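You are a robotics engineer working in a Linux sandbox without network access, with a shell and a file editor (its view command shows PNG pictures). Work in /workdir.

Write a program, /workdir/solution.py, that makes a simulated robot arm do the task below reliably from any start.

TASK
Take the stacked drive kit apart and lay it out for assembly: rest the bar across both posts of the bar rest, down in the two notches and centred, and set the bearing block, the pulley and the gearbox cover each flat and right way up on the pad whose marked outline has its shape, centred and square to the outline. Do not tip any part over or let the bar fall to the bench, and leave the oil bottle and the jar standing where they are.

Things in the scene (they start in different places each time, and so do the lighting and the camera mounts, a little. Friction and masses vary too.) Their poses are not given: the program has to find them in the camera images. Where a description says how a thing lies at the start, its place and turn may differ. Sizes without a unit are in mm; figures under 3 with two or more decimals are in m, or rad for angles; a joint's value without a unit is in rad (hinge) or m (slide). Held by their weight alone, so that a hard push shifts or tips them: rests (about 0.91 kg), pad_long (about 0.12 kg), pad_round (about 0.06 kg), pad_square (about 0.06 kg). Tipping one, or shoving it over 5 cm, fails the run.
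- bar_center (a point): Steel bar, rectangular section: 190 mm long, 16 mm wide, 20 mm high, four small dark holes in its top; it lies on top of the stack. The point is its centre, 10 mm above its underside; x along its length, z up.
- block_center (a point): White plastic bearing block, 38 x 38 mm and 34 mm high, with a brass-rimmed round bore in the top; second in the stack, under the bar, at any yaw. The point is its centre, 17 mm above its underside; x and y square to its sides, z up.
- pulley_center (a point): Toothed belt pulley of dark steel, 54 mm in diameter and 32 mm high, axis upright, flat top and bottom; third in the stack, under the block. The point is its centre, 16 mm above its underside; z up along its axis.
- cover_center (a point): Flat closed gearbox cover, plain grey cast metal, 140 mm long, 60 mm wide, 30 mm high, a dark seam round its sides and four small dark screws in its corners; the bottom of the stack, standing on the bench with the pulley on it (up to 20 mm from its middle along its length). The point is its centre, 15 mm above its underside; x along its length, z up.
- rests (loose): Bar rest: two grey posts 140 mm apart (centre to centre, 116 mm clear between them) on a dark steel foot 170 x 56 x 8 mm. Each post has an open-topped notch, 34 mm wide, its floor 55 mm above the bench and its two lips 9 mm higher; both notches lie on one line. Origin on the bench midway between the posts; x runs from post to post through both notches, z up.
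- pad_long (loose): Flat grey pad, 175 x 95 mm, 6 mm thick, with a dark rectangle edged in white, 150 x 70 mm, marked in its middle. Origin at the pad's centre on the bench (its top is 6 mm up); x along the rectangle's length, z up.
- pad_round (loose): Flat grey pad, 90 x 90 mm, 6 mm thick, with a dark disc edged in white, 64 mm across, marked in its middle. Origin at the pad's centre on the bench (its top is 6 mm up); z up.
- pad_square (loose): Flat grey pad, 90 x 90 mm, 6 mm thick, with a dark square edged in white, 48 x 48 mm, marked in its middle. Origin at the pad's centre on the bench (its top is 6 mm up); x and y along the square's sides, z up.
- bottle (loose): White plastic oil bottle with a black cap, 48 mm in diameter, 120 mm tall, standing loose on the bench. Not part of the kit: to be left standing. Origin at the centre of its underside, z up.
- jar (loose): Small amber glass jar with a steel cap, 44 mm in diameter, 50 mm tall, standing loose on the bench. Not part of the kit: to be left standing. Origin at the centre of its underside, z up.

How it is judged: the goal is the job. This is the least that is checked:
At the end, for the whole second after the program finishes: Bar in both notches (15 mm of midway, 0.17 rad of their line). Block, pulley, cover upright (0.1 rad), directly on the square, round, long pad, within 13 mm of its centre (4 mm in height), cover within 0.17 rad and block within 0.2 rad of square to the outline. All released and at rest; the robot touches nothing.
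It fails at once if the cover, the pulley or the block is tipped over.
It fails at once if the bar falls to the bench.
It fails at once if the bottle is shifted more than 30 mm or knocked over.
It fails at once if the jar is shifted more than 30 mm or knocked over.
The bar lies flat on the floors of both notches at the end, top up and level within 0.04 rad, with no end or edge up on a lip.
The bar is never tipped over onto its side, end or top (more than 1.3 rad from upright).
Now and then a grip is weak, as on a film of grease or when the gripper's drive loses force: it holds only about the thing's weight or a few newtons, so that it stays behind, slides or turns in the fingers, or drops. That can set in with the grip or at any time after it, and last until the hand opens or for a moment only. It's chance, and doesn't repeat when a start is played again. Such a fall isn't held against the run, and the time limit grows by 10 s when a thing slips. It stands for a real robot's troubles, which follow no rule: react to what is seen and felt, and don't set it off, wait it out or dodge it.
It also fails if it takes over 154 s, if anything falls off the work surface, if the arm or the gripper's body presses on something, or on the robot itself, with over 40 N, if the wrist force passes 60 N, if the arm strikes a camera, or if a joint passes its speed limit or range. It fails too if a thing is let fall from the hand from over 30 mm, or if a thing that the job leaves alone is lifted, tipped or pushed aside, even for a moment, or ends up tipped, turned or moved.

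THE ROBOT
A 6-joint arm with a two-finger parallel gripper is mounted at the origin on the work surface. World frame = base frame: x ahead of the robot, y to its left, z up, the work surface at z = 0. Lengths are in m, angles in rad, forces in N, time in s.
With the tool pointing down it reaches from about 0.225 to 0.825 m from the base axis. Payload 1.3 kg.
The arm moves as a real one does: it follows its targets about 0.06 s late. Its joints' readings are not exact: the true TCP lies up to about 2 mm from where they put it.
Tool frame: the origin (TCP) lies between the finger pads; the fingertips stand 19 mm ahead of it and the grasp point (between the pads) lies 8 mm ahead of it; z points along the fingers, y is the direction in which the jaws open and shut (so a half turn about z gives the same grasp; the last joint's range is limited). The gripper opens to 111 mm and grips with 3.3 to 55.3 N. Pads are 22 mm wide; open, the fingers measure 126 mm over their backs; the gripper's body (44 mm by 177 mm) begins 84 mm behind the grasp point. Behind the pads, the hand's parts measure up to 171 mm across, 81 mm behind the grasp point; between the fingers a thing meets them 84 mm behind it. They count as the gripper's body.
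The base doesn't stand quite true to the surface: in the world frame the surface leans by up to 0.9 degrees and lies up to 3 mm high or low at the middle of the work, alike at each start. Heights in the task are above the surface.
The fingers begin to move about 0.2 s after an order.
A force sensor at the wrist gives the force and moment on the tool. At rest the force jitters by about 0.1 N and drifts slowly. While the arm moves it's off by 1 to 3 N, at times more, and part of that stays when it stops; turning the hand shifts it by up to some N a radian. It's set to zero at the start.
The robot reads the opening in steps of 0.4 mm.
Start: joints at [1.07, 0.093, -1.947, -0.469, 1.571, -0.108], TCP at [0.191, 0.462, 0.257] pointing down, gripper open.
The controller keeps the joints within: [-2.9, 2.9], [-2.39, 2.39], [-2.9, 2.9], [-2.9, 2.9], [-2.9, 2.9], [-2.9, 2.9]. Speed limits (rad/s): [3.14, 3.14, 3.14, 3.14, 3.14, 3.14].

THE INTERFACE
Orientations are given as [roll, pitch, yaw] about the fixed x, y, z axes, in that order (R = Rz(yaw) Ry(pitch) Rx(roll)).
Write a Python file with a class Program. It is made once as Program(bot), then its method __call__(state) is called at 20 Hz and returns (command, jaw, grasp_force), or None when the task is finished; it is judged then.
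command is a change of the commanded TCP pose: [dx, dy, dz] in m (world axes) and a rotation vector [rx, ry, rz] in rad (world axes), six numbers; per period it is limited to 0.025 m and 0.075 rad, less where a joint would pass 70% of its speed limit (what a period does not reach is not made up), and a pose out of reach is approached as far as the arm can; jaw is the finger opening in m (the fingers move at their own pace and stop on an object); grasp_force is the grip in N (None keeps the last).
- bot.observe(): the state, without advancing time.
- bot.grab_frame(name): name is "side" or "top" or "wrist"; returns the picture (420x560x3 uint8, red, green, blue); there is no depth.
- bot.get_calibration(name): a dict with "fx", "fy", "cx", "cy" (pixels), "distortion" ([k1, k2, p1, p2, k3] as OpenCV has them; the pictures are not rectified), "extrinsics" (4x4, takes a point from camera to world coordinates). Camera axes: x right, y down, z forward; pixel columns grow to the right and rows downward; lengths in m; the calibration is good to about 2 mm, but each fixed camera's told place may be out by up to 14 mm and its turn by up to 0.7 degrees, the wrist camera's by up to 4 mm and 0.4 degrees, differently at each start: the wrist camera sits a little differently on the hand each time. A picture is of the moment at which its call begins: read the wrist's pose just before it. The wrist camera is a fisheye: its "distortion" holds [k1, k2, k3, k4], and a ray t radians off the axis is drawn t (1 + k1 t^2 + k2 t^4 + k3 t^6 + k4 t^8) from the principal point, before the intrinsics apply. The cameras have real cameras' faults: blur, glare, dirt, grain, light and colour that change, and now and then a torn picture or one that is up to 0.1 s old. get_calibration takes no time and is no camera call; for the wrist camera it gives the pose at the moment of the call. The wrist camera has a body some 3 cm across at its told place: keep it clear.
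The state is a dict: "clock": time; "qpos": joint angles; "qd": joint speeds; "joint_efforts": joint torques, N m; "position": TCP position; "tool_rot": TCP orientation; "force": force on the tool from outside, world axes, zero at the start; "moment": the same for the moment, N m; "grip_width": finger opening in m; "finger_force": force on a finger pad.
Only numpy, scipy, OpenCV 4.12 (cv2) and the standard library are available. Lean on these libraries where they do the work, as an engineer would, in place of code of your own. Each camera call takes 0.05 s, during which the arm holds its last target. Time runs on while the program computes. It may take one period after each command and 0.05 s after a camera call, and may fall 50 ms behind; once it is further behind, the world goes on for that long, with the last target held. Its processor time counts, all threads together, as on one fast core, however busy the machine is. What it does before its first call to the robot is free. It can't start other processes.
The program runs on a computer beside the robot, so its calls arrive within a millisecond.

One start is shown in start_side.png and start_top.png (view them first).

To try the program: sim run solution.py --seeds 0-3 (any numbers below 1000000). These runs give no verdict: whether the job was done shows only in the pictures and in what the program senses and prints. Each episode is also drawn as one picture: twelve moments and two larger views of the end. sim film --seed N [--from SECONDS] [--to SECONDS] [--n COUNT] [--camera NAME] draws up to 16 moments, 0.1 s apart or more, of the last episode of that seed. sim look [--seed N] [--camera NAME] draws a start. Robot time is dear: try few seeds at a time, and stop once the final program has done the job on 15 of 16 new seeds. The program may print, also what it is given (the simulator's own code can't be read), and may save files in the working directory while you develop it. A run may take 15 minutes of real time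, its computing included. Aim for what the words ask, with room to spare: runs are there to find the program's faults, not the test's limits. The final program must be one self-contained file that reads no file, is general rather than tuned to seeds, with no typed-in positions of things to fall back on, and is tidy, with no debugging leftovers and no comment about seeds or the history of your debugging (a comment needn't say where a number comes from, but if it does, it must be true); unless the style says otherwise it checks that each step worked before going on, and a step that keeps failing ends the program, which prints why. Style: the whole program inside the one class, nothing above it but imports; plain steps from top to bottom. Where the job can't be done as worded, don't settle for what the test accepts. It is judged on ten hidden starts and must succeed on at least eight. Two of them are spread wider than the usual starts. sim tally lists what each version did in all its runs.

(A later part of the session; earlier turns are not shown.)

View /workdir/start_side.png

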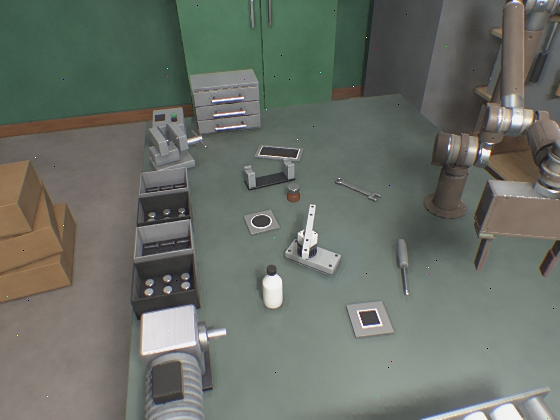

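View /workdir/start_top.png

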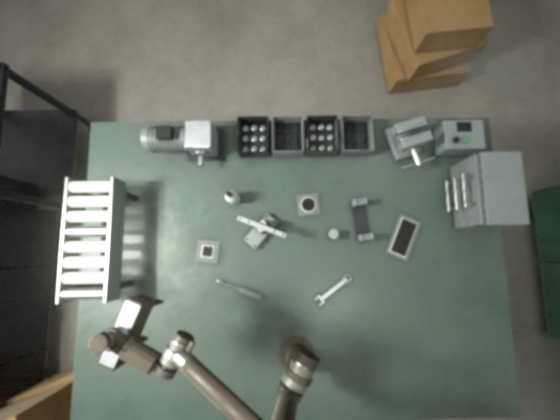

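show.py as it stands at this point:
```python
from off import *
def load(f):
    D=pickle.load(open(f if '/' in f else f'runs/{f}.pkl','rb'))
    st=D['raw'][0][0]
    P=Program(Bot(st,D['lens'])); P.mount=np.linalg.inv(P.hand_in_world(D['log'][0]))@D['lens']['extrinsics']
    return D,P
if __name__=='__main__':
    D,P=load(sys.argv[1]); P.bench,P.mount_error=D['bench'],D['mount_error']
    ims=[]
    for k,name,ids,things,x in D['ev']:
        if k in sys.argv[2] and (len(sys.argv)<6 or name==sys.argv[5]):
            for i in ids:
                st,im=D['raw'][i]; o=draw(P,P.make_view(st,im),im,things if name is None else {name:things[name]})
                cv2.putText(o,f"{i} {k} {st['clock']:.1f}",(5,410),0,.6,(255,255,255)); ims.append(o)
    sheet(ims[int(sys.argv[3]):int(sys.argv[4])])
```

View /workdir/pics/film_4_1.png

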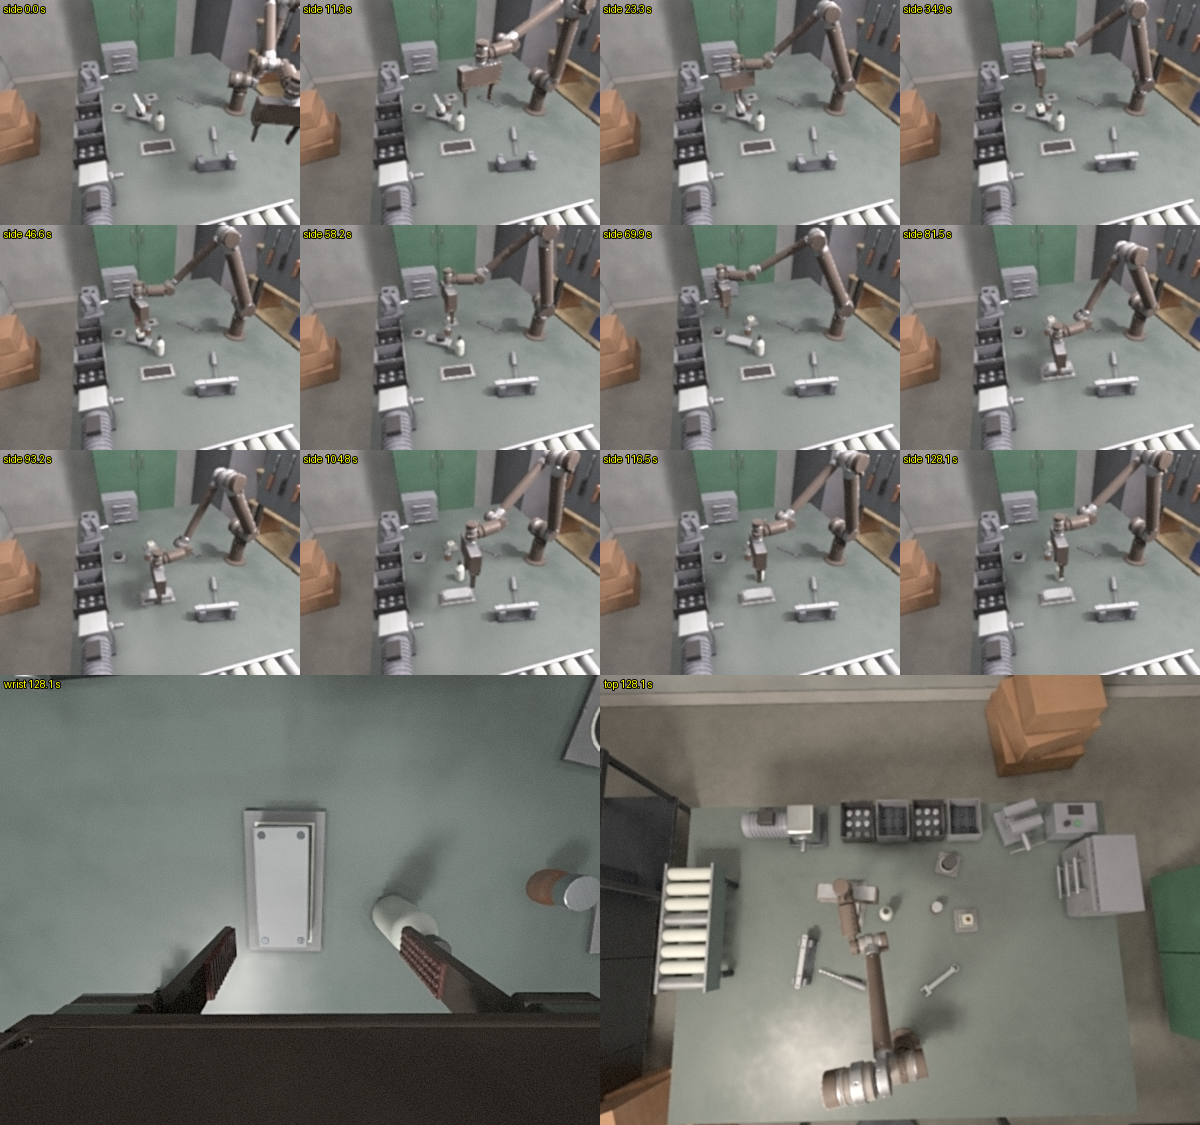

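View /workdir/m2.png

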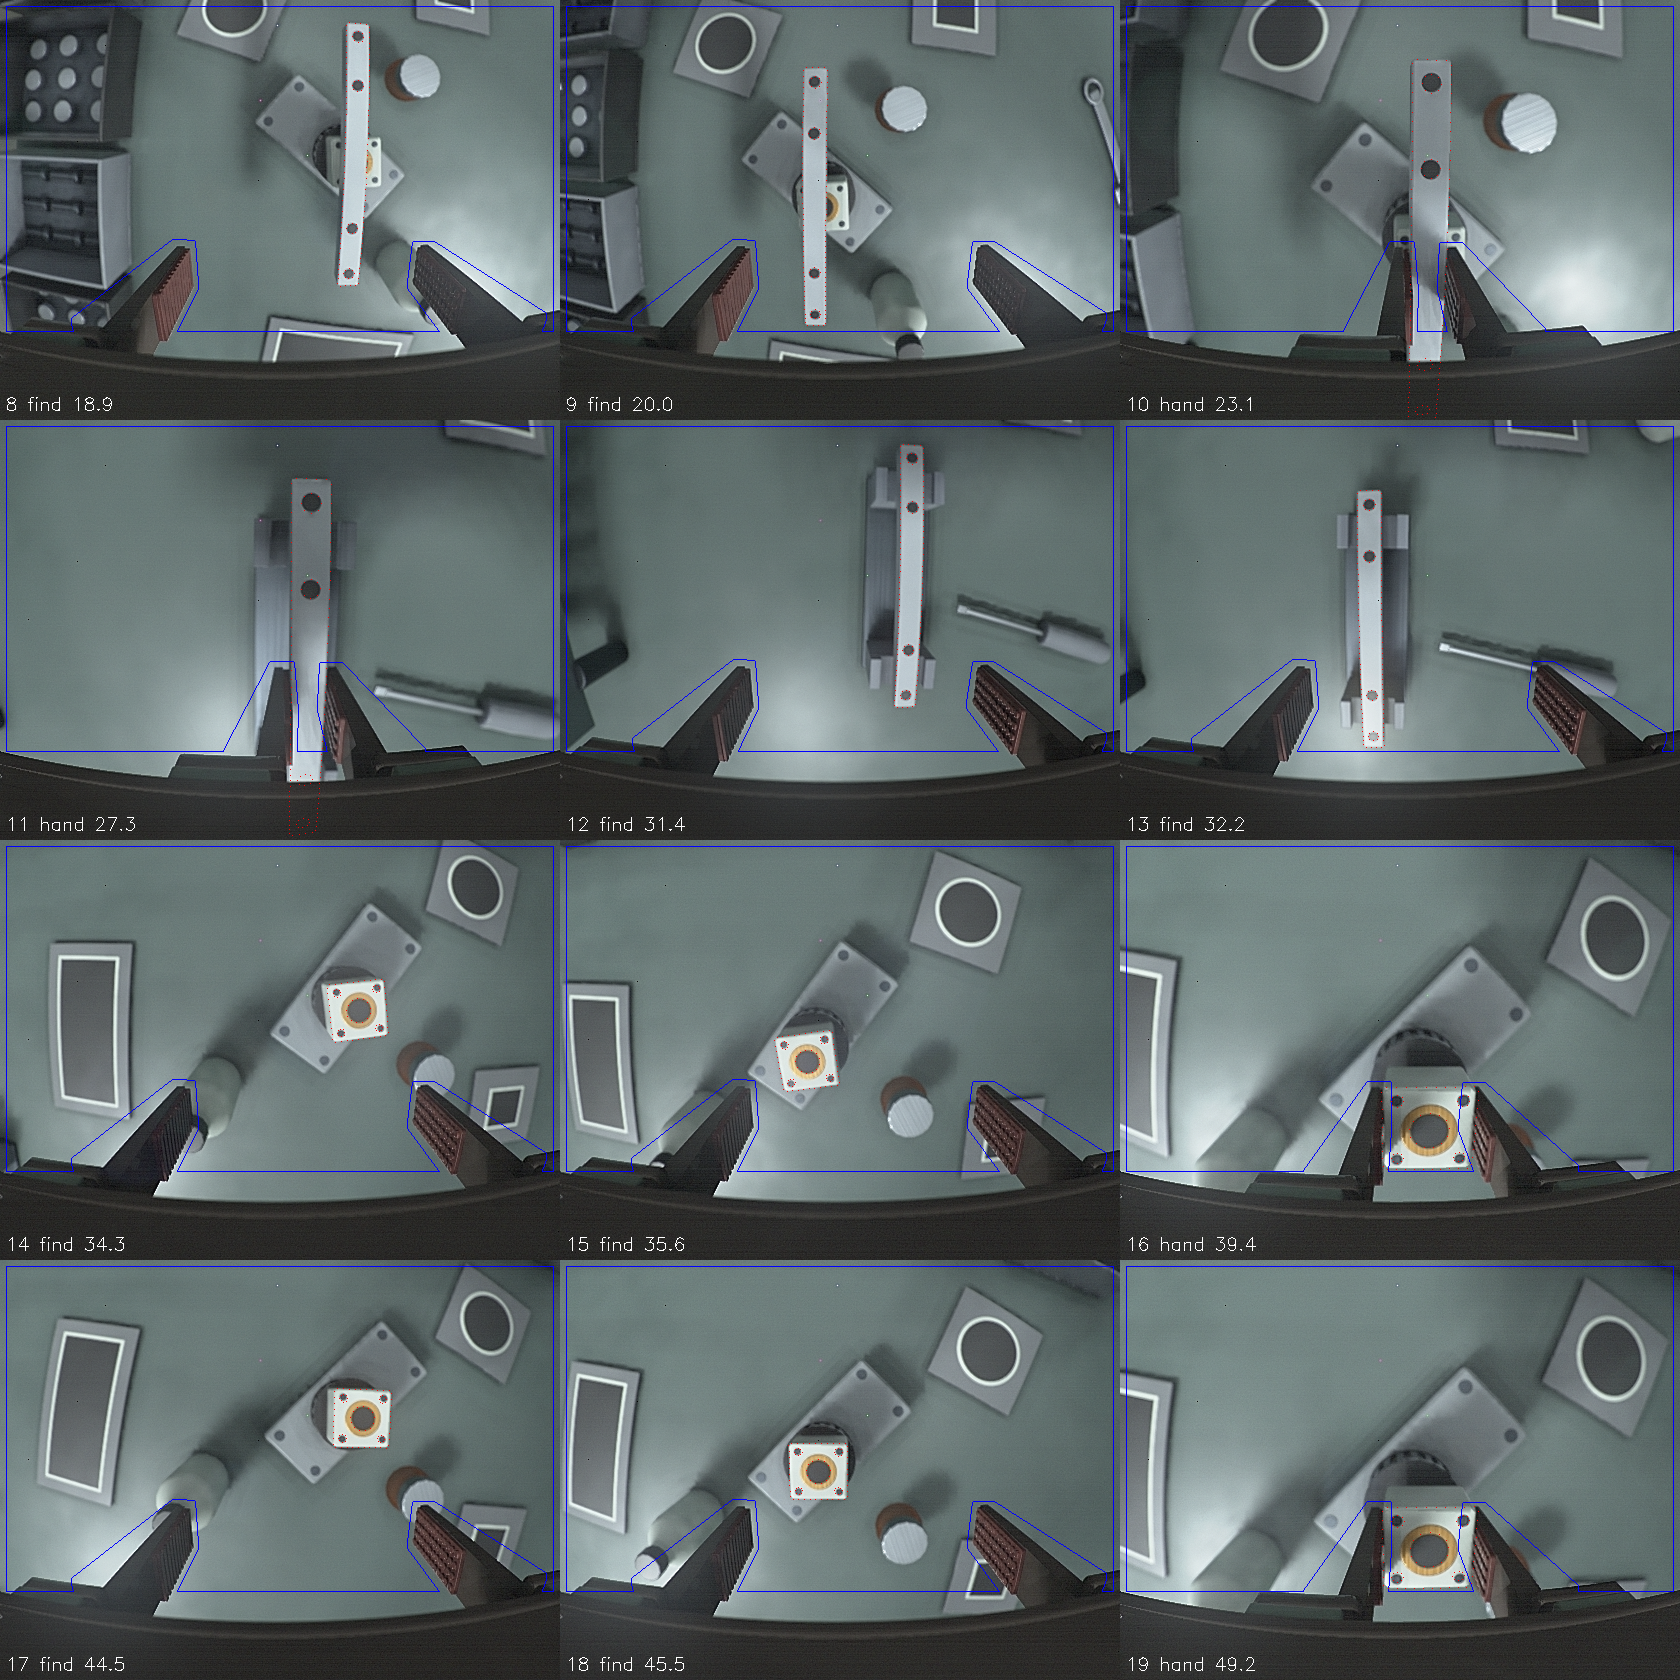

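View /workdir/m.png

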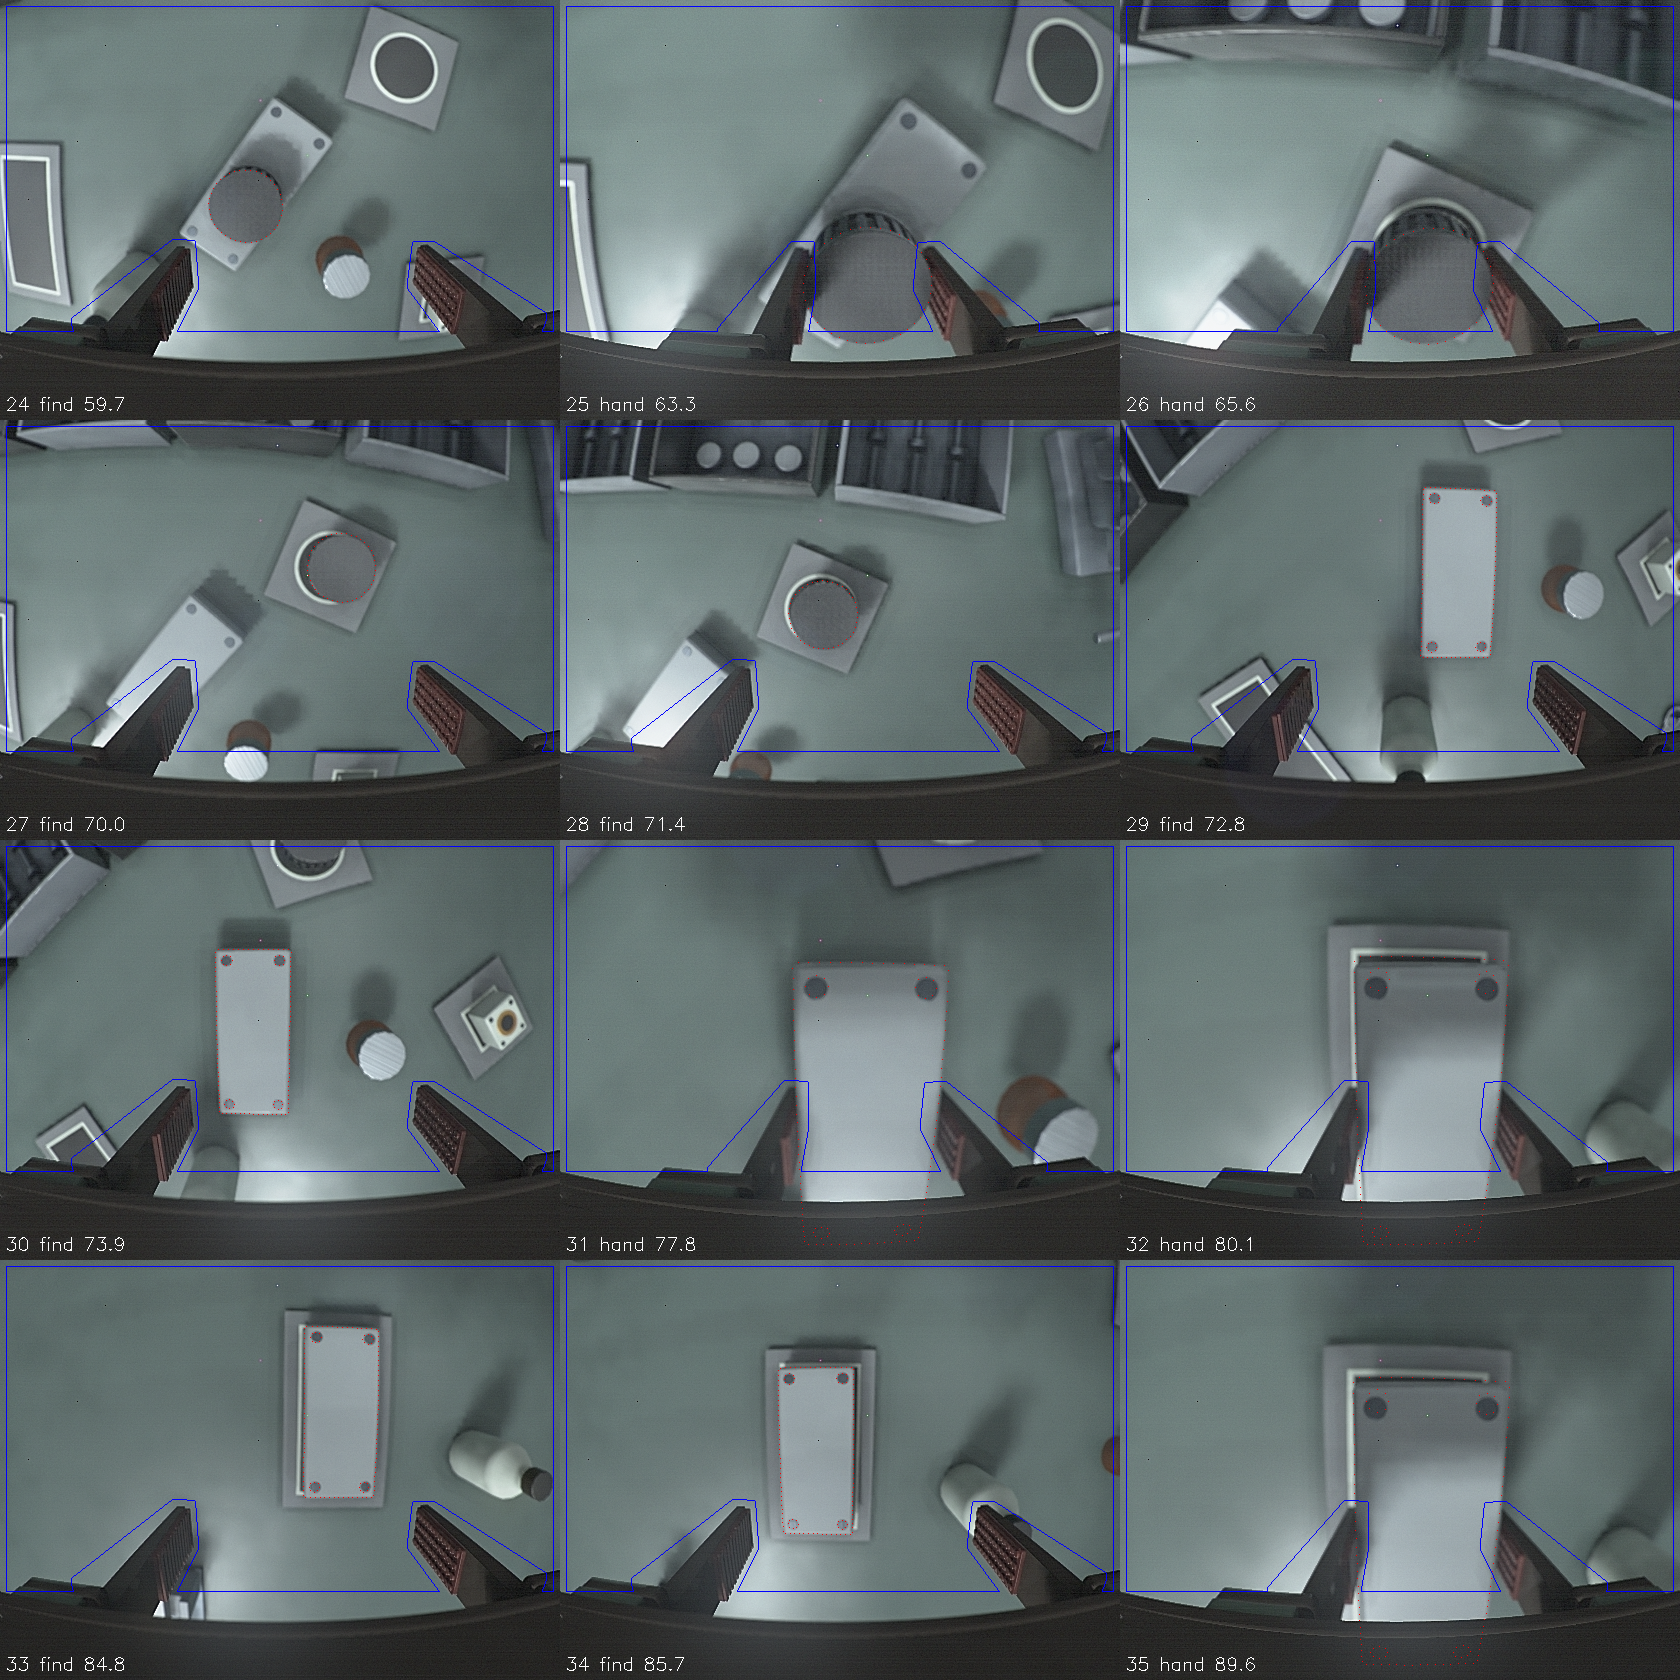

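```bash
cd /workdir; cat > trk.py <<'E'
from show import *
D,P=load(sys.argv[1]); P.bench=D['bench']
t0,t1=float(sys.argv[2]),float(sys.argv[3]); k=int(sys.argv[4]) if len(sys.argv)>4 else 1
for l in D['log'][::k]:
    if t0<=l['clock']<=t1:
        P.state=l; e=P.hand_pose()-l['pose']; e[5]=(e[5]+np.pi)%(2*np.pi)-np.pi
        print('%.2f'%l['clock'],l['tag'],(l['pose'][:3]*1000).round(1),'%.2f'%l['pose'][5],'err',(e*1000).round(1),'F',l['force'].round(1),'M',l['moment'].round(2),'w %.1f ff %.1f qd %.3f'%(l['grip_width']*1000,l['finger_force'],abs(l['qd']).max()))
E
python3 trk.py 02c69fec 59.7 69.5 2; python3 -c "
from show import *
D,P=load('02c69fec')
for l in D['log'][::12]:
  P.state=l; P.bench=D['bench']*(l['clock']>13); e=P.hand_pose()-l['pose']
  if l['clock']<60 and abs(l['qd']).max()<.05: print('%.1f'%l['clock'],(e[:5]*1000).round(1),l['qpos'].round(2))
"
```

```text
59.74  [569.3 -92.4 175. ] 0.00 err [-1.5 -3.6 -0.3 -8.1  4.4 -4.2] F [-1.4  0.3 -0.5] M [-0.01  0.03 -0.01] w 111.2 ff 0.0 qd 0.014
59.89  [570.  -87.9 174.9] -0.00 err [-2.2 -7.1 -0.3 -7.4  1.5 -3.2] F [-1.4 -0.  -0.7] M [-0.04  0.02  0.  ] w 111.2 ff 0.0 qd 0.113
59.99  [571.9 -75.7 169.7] -0.00 err [ -2.8 -16.2   4.8 -12.8  -5.8 -11. ] F [-1.4 -3.2  0.2] M [-0.26  0.03 -0.01] w 111.2 ff 0.0 qd 0.244
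60.09  [573.8 -63.6 151.6] -0.00 err [-0.9 -9.5 13.1 -2.3 -7.5 -4. ] F [-2.8  0.5  0.4] M [0.   0.08 0.  ] w 101.1 ff 0.0 qd 0.340
60.19  [574.5 -59.3 123.7] -0.00 err [  4.3   3.8  20.3   7.9 -12.5   8.4] F [-0.5  2.8  1.1] M [ 0.27 -0.09 -0.02] w 86.1 ff 0.0 qd 0.672
60.29  [574.5 -59.3 102.2] -0.00 err [ 1.7  1.2 12.2 -2.8  2.3  3.9] F [-1.5 -1.3 -2.3] M [-0.04  0.02 -0.01] w 80.7 ff 0.0 qd 0.554
60.39  [574.5 -59.3  94.2] -0.00 err [ 1.1  0.5  4.  -0.2  4.   1.6] F [-1.2 -0.6 -2.1] M [-0.03  0.01 -0.  ] w 79.9 ff 0.0 qd 0.264
60.49  [574.5 -59.3  93.5] -0.00 err [ 1.6  0.7  1.4 -0.   0.1  1.7] F [-1.6 -0.7 -0.7] M [-0.03  0.   -0.01] w 79.9 ff 0.0 qd 0.058
60.59  [574.5 -59.3  93.5] -0.00 err [ 1.5  1.   1.4 -1.6 -1.2  2.5] F [-1.8 -0.4 -0.4] M [-0.01 -0.01 -0.01] w 79.9 ff 0.0 qd 0.025
60.69  [574.5 -59.3  93.5] -0.00 err [ 0.5  1.7  0.5 -2.   1.2  3.6] F [-1.6 -0.2 -0.5] M [-0.03  0.02 -0.  ] w 79.9 ff 0.0 qd 0.015
60.79  [574.5 -59.3  93.5] -0.00 err [ 0.1  2.7  0.2 -1.6  1.7  5. ] F [-2.   0.  -0.1] M [-0.02 -0.01 -0.02] w 79.9 ff 0.0 qd 0.078
60.89  [574.5 -59.3  93.5] -0.00 err [-0.3  1.6 -0.1 -1.8  2.4  3.1] F [-1.9 -0.2 -0.2] M [-0.04  0.01  0.  ] w 79.9 ff 0.0 qd 0.030
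60.99  [574.5 -59.3  93.5] -0.00 err [-0.6  0.4 -0.2 -2.   2.6  1.1] F [-1.6  0.1 -0.4] M [-0.04 -0.01 -0.01] w 79.9 ff 0.0 qd 0.016
61.09  [574.5 -59.3  93.5] -0.00 err [-0.7 -0.3 -0.2 -1.4  2.3 -0.5] F [-1.7  0.2 -0.2] M [-0.03  0.01 -0.01] w 79.9 ff 0.0 qd 0.022
61.19  [574.5 -59.3  92.5] -0.00 err [-0.1 -1.3  1.4 -1.8 -1.  -1.9] F [-1.9  0.2 -0.4] M [-0.04 -0.   -0.01] w 79.9 ff 0.0 qd 0.029
61.29  [574.5 -59.3  88.5] -0.00 err [ 0.6 -1.5  4.2 -1.9 -3.9 -2.3] F [-1.4 -0.4  0.3] M [-0.02 -0.   -0.01] w 79.9 ff 0.0 qd 0.102
61.39  [574.5 -59.3  81.5] -0.00 err [ 0.1 -1.6  5.1 -1.6 -2.1 -2.4] F [-2.5 -0.2 -0.4] M [-0.03  0.01 -0.02] w 79.9 ff 0.0 qd 0.182
61.49  [574.5 -59.3  73.5] -0.00 err [-0.2 -1.6  4.8 -1.3 -0.7 -2.4] F [-1.5 -0.3 -0.8] M [-0.03  0.01 -0.  ] w 79.9 ff 0.0 qd 0.210
61.59  [574.5 -59.3  65.5] -0.00 err [-0.4 -1.7  4.4 -1.1  0.1 -2.4] F [-1.1 -0.8 -0.5] M [-0.02  0.01 -0.  ] w 79.9 ff 0.0 qd 0.215
61.69  [574.5 -59.3  58.6] -0.00 err [-0.5 -1.8  3.5 -1.   0.6 -2.7] F [-1.7 -1.1 -0.9] M [-0.03 -0.   -0.01] w 79.9 ff 0.0 qd 0.180
61.79  [574.5 -59.3  54.6] -0.00 err [-0.7 -1.8  1.5 -1.2  1.4 -2.8] F [-0.8 -0.2 -0.2] M [-0.04 -0.   -0.01] w 79.9 ff 0.0 qd 0.109
61.89  [574.5 -59.3  53.5] -0.00 err [-0.5 -1.9  0.2 -1.4  0.8 -3. ] F [-1.3  0.1  0.1] M [-0.03 -0.02 -0.01] w 79.9 ff 0.0 qd 0.034
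61.99  [574.5 -59.3  53.5] -0.00 err [-0.3 -2.   0.2 -1.7 -0.4 -3. ] F [-1.4 -0.3  0.1] M [-0.02 -0.01 -0.01] w 79.9 ff 0.0 qd 0.006
62.09  [574.5 -59.3  53.5] -0.00 err [-0.3 -2.   0.2 -1.7 -0.2 -3. ] F [-1.5 -0.5 -0.1] M [-0.01  0.    0.01] w 79.9 ff 0.0 qd 0.010
62.19  [574.5 -59.3  53.5] -0.00 err [-0.3 -2.   0.2 -1.9 -0.3 -3. ] F [-1.2 -0.3 -0. ] M [-0.04 -0.01 -0.01] w 79.9 ff 0.0 qd 0.002
62.29  [574.5 -59.3  53.5] -0.00 err [-0.2 -2.   0.3 -1.9 -0.4 -3. ] F [-1.4 -0.1 -0. ] M [-0.03 -0.01 -0.01] w 70.3 ff 0.0 qd 0.002
62.39  [574.5 -59.3  53.5] -0.00 err [-0.2 -1.5  0.2  0.8 -0.5 -2.9] F [-1.2  1.4 -1.2] M [0.14 0.01 0.  ] w 55.2 ff 0.0 qd 0.187
62.49  [574.5 -59.3  53.5] -0.00 err [-0.3 -1.7  0.2  0.2 -0.5 -3. ] F [-1.3  0.3 -0.4] M [ 0.17 -0.03 -0.01] w 53.3 ff 50.0 qd 0.034
62.59  [574.5 -59.3  53.5] -0.00 err [-0.3 -1.7  0.2 -0.1 -0.5 -2.8] F [-1.3 -0.1 -0.3] M [ 0.13  0.02 -0.01] w 53.3 ff 50.0 qd 0.004
62.69  [574.5 -59.3  54.9] -0.00 err [-0.3 -1.7 -1.2 -0.3  2.1 -2.7] F [-1.1 -0.1 -0.3] M [ 0.12 -0.02 -0.02] w 53.3 ff 50.0 qd 0.016
62.79  [574.5 -59.3  59.7] -0.00 err [-0.7 -1.7 -6.  -1.  10.5 -6.6] F [ 0.4 -0.2 -1.3] M [ 0.05 -0.21 -0.03] w 53.3 ff 50.0 qd 0.077
62.89  [574.5 -59.3  66.4] -0.00 err [ -4.5  -1.3 -11.2  -2.9  26.1  -7. ] F [-2.3  0.  -5.2] M [-0.02  0.08  0.  ] w 53.3 ff 50.0 qd 0.135
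62.99  [574.5 -59.3  70.6] -0.00 err [-2.  -0.7 -6.3 -1.9 12.9 -4.3] F [-1.2 -0.1 -2.1] M [-0.03 -0.   -0.01] w 53.3 ff 50.0 qd 0.145
63.09  [574.5 -59.3  71.5] -0.00 err [-0.7 -0.2 -2.1 -0.6  4.2 -2.5] F [-1.2 -0.4 -2.8] M [-0.03 -0.   -0.01] w 53.3 ff 50.0 qd 0.041
63.19 slip [574.5 -59.3  71.5] -0.00 err [-1.  -0.4 -1.5 -1.5  4.  -1.8] F [-1.3 -0.  -3.5] M [-0.03  0.03 -0.02] w 53.3 ff 50.0 qd 0.017
63.29 slip [574.5 -59.3  71.5] -0.00 err [-0.8 -0.3 -0.9 -0.3  2.7 -1.7] F [-1.1  0.1 -3.4] M [ 0.02 -0.   -0.02] w 53.3 ff 50.0 qd 0.009
63.44 carry [576.  -61.1  71.8] -0.00 err [-2.3  0.5 -0.8 -0.7  1.6 -4.4] F [-1.3 -0.1 -3.8] M [-0.01  0.    0.  ] w 53.3 ff 50.0 qd 0.069
63.54 carry [582.1 -68.3  72.4] 0.02 err [-7.3  4.6 -0.7  0.4  3.1 -9.9] F [-3.4  1.1 -4.9] M [ 0.1   0.17 -0.01] w 53.3 ff 50.0 qd 0.254
63.64 carry [593.  -81.1  72.9] 0.04 err [ -7.1   7.    4.1  -2.6  -7.6 -16.3] F [-1.8  0.7 -1.8] M [ 0.04  0.01 -0.  ] w 53.3 ff 50.0 qd 0.443
63.74 carry [605.9 -96.3  73. ] 0.08 err [ -8.    7.3   4.8  -3.9  -7.6 -19.2] F [-1.2 -0.3 -2.4] M [-0.05  0.06 -0.02] w 53.3 ff 50.0 qd 0.512
63.84 carry [ 618.9 -111.5   73. ] 0.10 err [ -8.2   6.9   4.8  -4.3  -7.2 -15.6] F [-1.4  1.3 -3.7] M [-0.    0.03 -0.01] w 53.3 ff 50.0 qd 0.529
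63.94 carry [ 631.9 -126.7   73. ] 0.11 err [-8.2  6.7  4.8 -4.5 -7.  -8.8] F [-0.6 -0.3 -3.4] M [-0.01  0.04 -0.01] w 53.3 ff 50.0 qd 0.546
64.04 carry [ 644.7 -141.8   72.5] 0.12 err [-8.1  6.5  5.2 -4.6 -6.7 -4. ] F [-2.2  0.3 -2.6] M [-0.03  0.04 -0.01] w 53.3 ff 50.0 qd 0.561
64.14 carry [ 656.1 -155.2   68.8] 0.12 err [-6.9  5.   7.8 -6.  -8.2 -3.4] F [-2.5  0.7 -1.9] M [-0.04 -0.   -0.01] w 53.3 ff 50.0 qd 0.515
64.24 carry [ 665.9 -166.7   65.3] 0.12 err [-6.7  3.2  6.7 -9.  -4.7 -3.6] F [-1.  -0.2 -3.3] M [-0.03  0.01  0.  ] w 53.3 ff 50.0 qd 0.430
64.34 carry [ 675.5 -178.    64.7] 0.12 err [ -7.8   2.9   3.8 -10.5   0.   -3.4] F [-2.3  1.  -4.2] M [-0.04  0.06  0.  ] w 53.3 ff 50.0 qd 0.457
64.44 carry [ 683.9 -187.9   62.7] 0.12 err [ -6.1   2.1   6.2 -10.2  -3.5  -3.4] F [-1.1 -0.6 -3. ] M [-0.03 -0.01 -0.01] w 53.3 ff 50.0 qd 0.440
64.54 carry [ 688.5 -193.3   55.7] 0.12 err [ -3.   -1.9  10.3 -12.8  -6.6  -4.5] F [-0.5 -1.  -3.3] M [-0.06 -0.06 -0.  ] w 53.3 ff 50.0 qd 0.234
64.64 carry [ 689.4 -194.3   50.1] 0.12 err [-3.5 -6.1  5.7 -9.1  2.9 -8.1] F [ 0.3 -0.9 -3.4] M [-0.06 -0.03 -0.02] w 53.3 ff 50.0 qd 0.168
64.74 carry [ 689.4 -194.3   49. ] 0.12 err [ -5.3  -8.5  -0.4  -4.1   8.9 -12.2] F [-1.1 -0.3 -4.8] M [-0.04  0.05  0.01] w 53.3 ff 50.0 qd 0.063
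64.84 slip [ 689.4 -194.3   49. ] 0.12 err [ -2.6  -6.8   0.8  -1.8   0.7 -10.2] F [-1.2  0.3 -1.6] M [-0.04 -0.01  0.  ] w 53.3 ff 50.0 qd 0.121
64.94 slip [ 689.4 -194.3   49. ] 0.12 err [-0.6 -3.1  1.2  4.  -4.  -6.4] F [-1.4 -0.2 -3.4] M [-0.  0. -0.] w 53.3 ff 50.0 qd 0.047
65.04 slip [ 689.4 -194.3   49. ] 0.12 err [ 0.   0.2  0.4  2.6 -1.8 -1.1] F [-1.4 -0.5 -3.3] M [-0.02  0.02 -0.  ] w 53.3 ff 50.0 qd 0.060
65.14 slip [ 689.4 -194.3   49. ] 0.12 err [ 1.   3.8  0.2  3.4 -1.9  3.9] F [-1.   0.3 -3.7] M [-0.01  0.03 -0.02] w 53.3 ff 50.0 qd 0.211
65.24 slip [ 689.4 -194.3   49. ] 0.12 err [ 0.7  3.  -0.   1.2 -0.4  3.5] F [-1.5  0.1 -3.7] M [-0.02  0.03 -0.01] w 53.3 ff 50.0 qd 0.129
65.34 slip [ 689.4 -194.3   49. ] 0.12 err [ 0.3  1.6 -0.1 -2.   1.1  2.4] F [-0.9 -0.1 -3.6] M [-0.02  0.04 -0.  ] w 53.3 ff 50.0 qd 0.068
65.44 slip [ 689.4 -194.3   49. ] 0.12 err [ 0.8  2.1  0.2 -1.7 -0.1  3.1] F [-1.  -0.2 -3.5] M [-0.04  0.01 -0.01] w 53.3 ff 50.0 qd 0.013
65.54 slip [ 689.4 -194.3   49. ] 0.12 err [ 1.3  3.1  0.4  2.1 -2.4  3.4] F [-1.6  0.4 -3.9] M [-0.03  0.02 -0.01] w 53.3 ff 50.0 qd 0.097
65.69  [ 689.4 -194.3   49. ] 0.12 err [ 1.5  3.7  0.4  4.6 -3.7  3.5] F [-1.2  0.4 -3.4] M [-0.02  0.   -0.  ] w 53.3 ff 50.0 qd 0.029
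65.79  [ 689.4 -194.3   49. ] 0.12 err [ 1.4  3.3  0.3  3.1 -2.8  3.4] F [-1.3 -0.2 -3.5] M [-0.03  0.03 -0.  ] w 53.3 ff 50.0 qd 0.040
65.89  [ 689.4 -194.3   49. ] 0.12 err [ 1.3  3.   0.4  2.1 -2.5  3.3] F [-1.6 -0.3 -3.4] M [-0.04  0.01  0.  ] w 53.3 ff 50.0 qd 0.015
65.99  [ 689.4 -194.3   49. ] 0.12 err [ 1.2  2.9  0.3  1.2 -1.9  3.4] F [-1.6 -0.5 -3.4] M [-0.01  0.02 -0.02] w 53.3 ff 50.0 qd 0.008
66.09 down [ 689.4 -194.3   48.2] 0.12 err [ 1.2  2.6  1.1  4.3 -3.6  2.5] F [-1.6 -0.1 -3.1] M [ 0.04  0.02 -0.01] w 53.3 ff 50.0 qd 0.031
66.19 down [ 689.4 -194.3   45.2] 0.12 err [ 0.8  0.5  2.6 -1.6 -1.4  1.3] F [-1.5 -0.2 -3.3] M [-0.02  0.01 -0.01] w 53.3 ff 50.0 qd 0.056
66.29 down [ 689.4 -194.3   40.6] 0.12 err [ 0.8 -1.3  3.6 -2.7 -1.7 -0.8] F [-1.7  0.3 -3.2] M [-0.03  0.02 -0.02] w 53.3 ff 50.0 qd 0.085
66.39 down [ 689.4 -194.3   37.2] 0.12 err [ 0.5 -3.   2.6 -3.3 -1.2 -2.9] F [-1.  -0.2 -3.3] M [-0.02  0.02 -0.  ] w 53.3 ff 50.0 qd 0.064
66.49 down [ 689.4 -194.3   36.1] 0.12 err [ 0.4 -4.2  1.6 -3.9 -1.6 -4.3] F [-1.3 -0.6 -3.5] M [-0.03  0.04 -0.  ] w 53.3 ff 50.0 qd 0.028
66.59 down [ 689.4 -194.3   36. ] 0.12 err [ 0.5 -4.9  1.7 -4.7 -2.5 -5.1] F [-1.2 -0.1 -3.1] M [-0.03  0.02  0.01] w 53.3 ff 50.0 qd 0.007
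66.69 down [ 689.4 -194.3   36. ] 0.12 err [ 0.1 -5.1  1.4 -4.6 -2.  -5.5] F [-1.4 -0.3 -3.1] M [-0.03  0.02  0.01] w 53.3 ff 50.0 qd 0.018
66.79 down [ 689.4 -194.3   36. ] 0.12 err [-0.8 -4.8  0.5 -3.6  0.2 -5.6] F [-1.6  0.3 -3.7] M [-0.02  0.03  0.  ] w 53.3 ff 50.0 qd 0.012
66.89 down [ 689.4 -194.3   35.6] 0.12 err [-1.  -4.8  0.7 -3.5  0.5 -5.6] F [-1.2 -0.2 -3.4] M [-0.03  0.04 -0.01] w 53.3 ff 50.0 qd 0.007
66.99 down [ 689.4 -194.3   34.8] 0.12 err [-1.1 -4.8  1.1 -3.6  0.5 -5.6] F [-1.2 -0.3 -3.3] M [-0.03  0.01 -0.01] w 53.3 ff 50.0 qd 0.029
67.09 down [ 689.4 -194.3   33.6] 0.12 err [-1.3 -4.6  0.9 -3.   1.1 -5.6] F [-1.5 -0.3 -3. ] M [-0.03  0.02 -0.03] w 53.3 ff 50.0 qd 0.026
67.19 down [ 689.4 -194.3   32.4] 0.12 err [-1.5 -4.6  0.5 -2.6  1.7 -5.6] F [-1.   0.1 -3.5] M [-0.02  0.03 -0.03] w 53.3 ff 50.0 qd 0.025
67.29 down [ 689.4 -194.3   31.2] 0.12 err [-1.5 -4.6  0.6 -2.8  1.7 -5.6] F [-1.5 -0.1 -3. ] M [-0.03 -0.01 -0.01] w 53.3 ff 50.0 qd 0.024
67.39 down [ 689.4 -194.3   30. ] 0.12 err [-1.5 -4.6  0.6 -2.9  1.6 -5.6] F [-1.5 -0.3 -2.4] M [ 0.01  0.07 -0.01] w 53.3 ff 50.0 qd 0.043
67.49 down [ 689.4 -194.3   28.8] 0.12 err [-0.9 -4.8  1.7 -3.9 -0.5 -5.7] F [-2.1  0.  -0.6] M [0.06 0.26 0.  ] w 53.3 ff 50.0 qd 0.017
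67.59 down [ 689.4 -194.3   27.6] 0.12 err [-0.4 -5.1  2.8 -5.3 -2.4 -5.7] F [-2.9  0.5  1.4] M [ 0.1   0.39 -0.02] w 53.3 ff 50.0 qd 0.031
67.69  [ 689.4 -194.3   27.6] 0.12 err [-0.1 -5.2  2.7 -6.  -3.3 -6.3] F [-3.1  0.3  3. ] M [ 0.14  0.51 -0.01] w 53.3 ff 50.0 qd 0.003
67.79  [ 689.4 -194.3   27.6] 0.12 err [-0.1 -5.2  2.7 -6.  -3.4 -6.3] F [-3.3  0.4  4. ] M [ 0.18  0.59 -0.02] w 53.3 ff 50.0 qd 0.005
67.89  [ 689.4 -194.3   27.6] 0.12 err [-1.3 -4.6 -0.2 -2.3  0.6 -6.6] F [-1.3 -0.5 -0.4] M [-0.02  0.03 -0.01] w 63.3 ff 0.0 qd 0.027
67.99  [ 689.4 -194.3   27.6] 0.12 err [-1.3 -4.4 -0.5 -2.   0.5 -6.4] F [-1.3 -0.4 -0. ] M [-0.03 -0.02 -0.  ] w 76.4 ff 0.0 qd 0.011
68.09  [ 689.4 -194.3   27.6] 0.12 err [-1.5 -4.4 -0.8 -1.7  1.1 -6.5] F [-1.1 -0.4 -0.2] M [-0.05  0.02  0.01] w 79.5 ff 0.0 qd 0.003
68.19  [ 689.4 -194.3   27.6] 0.12 err [-1.3 -4.5 -0.5 -1.9  0.4 -6.5] F [-0.9 -0.2  0.1] M [-0.03  0.   -0.  ] w 79.9 ff 0.0 qd 0.006
68.29  [ 689.4 -194.3   29.6] 0.12 err [-1.5 -4.4 -2.7 -1.6  1.1 -6.2] F [-0.8 -0.4 -0.5] M [-0.02  0.02 -0.  ] w 79.9 ff 0.0 qd 0.039
68.39  [ 689.4 -194.3   37.1] 0.12 err [ -3.4  -3.8 -11.4   2.2   9.8  -6.3] F [-0.4 -0.1 -1.9] M [-0.02 -0.    0.  ] w 79.9 ff 0.0 qd 0.205
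68.49  [ 689.4 -194.3   49.8] 0.12 err [ -5.4  -3.6 -17.3   3.   17.2   2.4] F [-0.9  0.1 -1.8] M [-0.02 -0.01  0.  ] w 79.9 ff 0.0 qd 0.245
68.59  [ 689.4 -194.3   61.1] 0.12 err [ -4.8  -3.5 -12.8   0.9  12.7  -0.1] F [-2.2 -0.8  0.8] M [-0.03  0.01 -0.01] w 79.9 ff 0.0 qd 0.230
68.69  [ 689.4 -194.3   66.6] 0.12 err [-3.  -4.  -5.4 -2.1  6.1 -1.8] F [-1.5 -1.1  1. ] M [-0.04  0.02  0.  ] w 79.9 ff 0.0 qd 0.126
68.79  [ 689.4 -194.3   67.6] 0.12 err [-2.3 -4.1 -1.6 -2.7  3.9 -3. ] F [-1.6 -0.3  0.3] M [-0.02  0.01 -0.01] w 79.9 ff 0.0 qd 0.037
68.89  [ 689.4 -194.3   68.8] 0.12 err [-2.7 -3.9 -3.  -1.5  5.7 -3.8] F [-1.6 -0.4 -0.3] M [-0.04  0.01  0.  ] w 79.9 ff 0.0 qd 0.035
68.99  [ 689.4 -194.3   79.3] 0.12 err [ -3.6  -3.6 -10.6   0.6   9.6  -4.3] F [-1.6  0.2 -1.8] M [-0.01  0.02  0.  ] w 79.9 ff 0.0 qd 0.228
69.09  [ 689.4 -194.3  103.8] 0.12 err [ -3.6  -3.3 -18.6   1.   10.3  -4.3] F [-1.  -0.3 -2.9] M [-0.03  0.01 -0.02] w 83.4 ff 0.0 qd 0.508
69.19  [ 688.6 -193.7  136.6] 0.12 err [ -1.9  -3.9 -20.8  -0.6   7.   -4.3] F [-0.5  0.8 -1.3] M [-0.03 -0.01  0.  ] w 97.3 ff 0.0 qd 0.676
69.29  [ 680.6 -188.2  161.9] 0.12 err [  4.6  -8.5 -11.3  -5.4  -2.5  -4.9] F [-0.5 -1.1 -0.1] M [-0.03 -0.08  0.  ] w 108.9 ff 0.0 qd 0.541
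69.39  [ 663.5 -176.2  173.4] 0.12 err [ 11.6 -16.2   2.2 -11.1 -13.5  -9.5] F [-0.6 -1.4  0.2] M [-0.06 -0.03 -0.02] w 110.8 ff 0.0 qd 0.590
69.49  [ 647.3 -164.8  175. ] 0.12 err [  8.1 -19.    6.6 -11.7  -6.9 -14.8] F [-3.4  0.3 -1.2] M [-0.01  0.08 -0.01] w 110.8 ff 0.0 qd 0.703
1.8 [  0.6   3.7   8.6  -3.4 -22.5] [ 0.46  0.38 -1.3  -0.13  1.56  0.12]
3.6 [  1.2   5.8  10.   -3.  -26.8] [ 0.11  0.18 -1.56 -0.2   1.57 -0.  ]
5.5 [  2.5   7.5  10.   -2.4 -27.5] [-0.28  0.18 -1.57 -0.21  1.57 -0.17]
7.3 [  2.8   5.    9.8  -1.2 -27.9] [-0.61  0.37 -1.31 -0.14  1.58 -0.28]
19.0 [ 0.5  1.7  0.6  0.6 -1.2] [-0.12  0.39 -1.68 -0.51  1.58  1.37]
20.8 [-0.8  0.4  1.3  1.7 -1.4] [-0.21  0.41 -1.87 -0.7   1.59  1.27]
22.0 [ 0.7 -0.4 -0.6 -0.2  1.2] [-0.21  0.49 -1.9  -0.82  1.59  1.28]
27.5 [ 0.2  0.3 -0.7 -1.4  0.4] [ 0.73  0.35 -2.24 -1.03  1.58  0.86]
28.1 [ 1.1  0.1  0.4  1.8 -0.3] [ 0.73  0.39 -2.25 -1.08  1.58  0.86]
28.7 [ 0.4 -0.4  0.6  0.8  1. ] [ 0.73  0.39 -2.26 -1.09  1.58  0.86]
29.3 [1.  1.2 1.8 8.1 0.7] [ 0.73  0.41 -2.26 -1.11  1.58  0.86]
34.2 [ 0.2  1.9 -0.1  2.5  0.5] [-0.15  0.27 -1.98 -0.69  1.58 -0.15]
35.5 [ 0.6  1.  -0.4  0.8  1.4] [-0.26  0.36 -1.85 -0.64  1.58 -0.26]
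37.9 [-0.5 -3.5 -0.   0.   0.2] [-0.21  0.53 -1.97 -0.95  1.59 -0.35]
38.5 [-0.2 -2.3  0.   5.3 -2.1] [-0.21  0.53 -1.97 -0.95  1.6  -0.35]
39.1 [-2.2 -4.3 -3.1  3.3  5.3] [-0.21  0.5  -1.94 -0.87  1.58 -0.35]
40.4 [ 0.1 -2.9  2.9 -1.9 -3.5] [-0.21  0.49 -1.95 -0.9   1.59 -0.35]
41.0 [-0.4 -3.5  1.2 -0.4 -0.7] [-0.21  0.51 -1.96 -0.92  1.59 -0.35]
41.6 [-0.4 -3.5  0.7  0.2 -0.2] [-0.21  0.52 -1.96 -0.94  1.59 -0.35]
42.2 [ 1.1 -3.6  2.3 -0.4 -6.1] [-0.21  0.54 -1.97 -0.96  1.59 -0.35]
47.1 [-0.   0.6  0.1  0.5  0.2] [-0.2   0.46 -1.92 -0.82  1.59 -0.35]
48.3 [-0.4 -4.2  0.3 -1.5 -0.3] [-0.21  0.54 -1.95 -0.93  1.58 -0.35]
51.3 [-1.2 -7.6 -1.3 -1.3  2.8] [-0.62  0.56 -2.11 -1.1   1.58 -0.66]
51.9 [ 0.6 -2.6  0.3  1.7 -2.6] [-0.62  0.56 -2.11 -1.1   1.58 -0.66]
53.2 [-0.4 -0.7  0.3 -1.9  0.9] [-0.61  0.59 -2.12 -1.14  1.58 -0.66]
54.4 [-0.9 -0.9 -0.5 -2.5  2.6] [-0.61  0.61 -2.13 -1.16  1.58 -0.66]
56.2 [-3.1  1.3  1.3 -4.9  0.8] [-0.61  0.16 -2.17 -0.76  1.58 -0.66]
58.7 [-1.2 -2.3  0.  -2.   2.4] [-0.15  0.28 -1.99 -0.71  1.58 -0.15]
```

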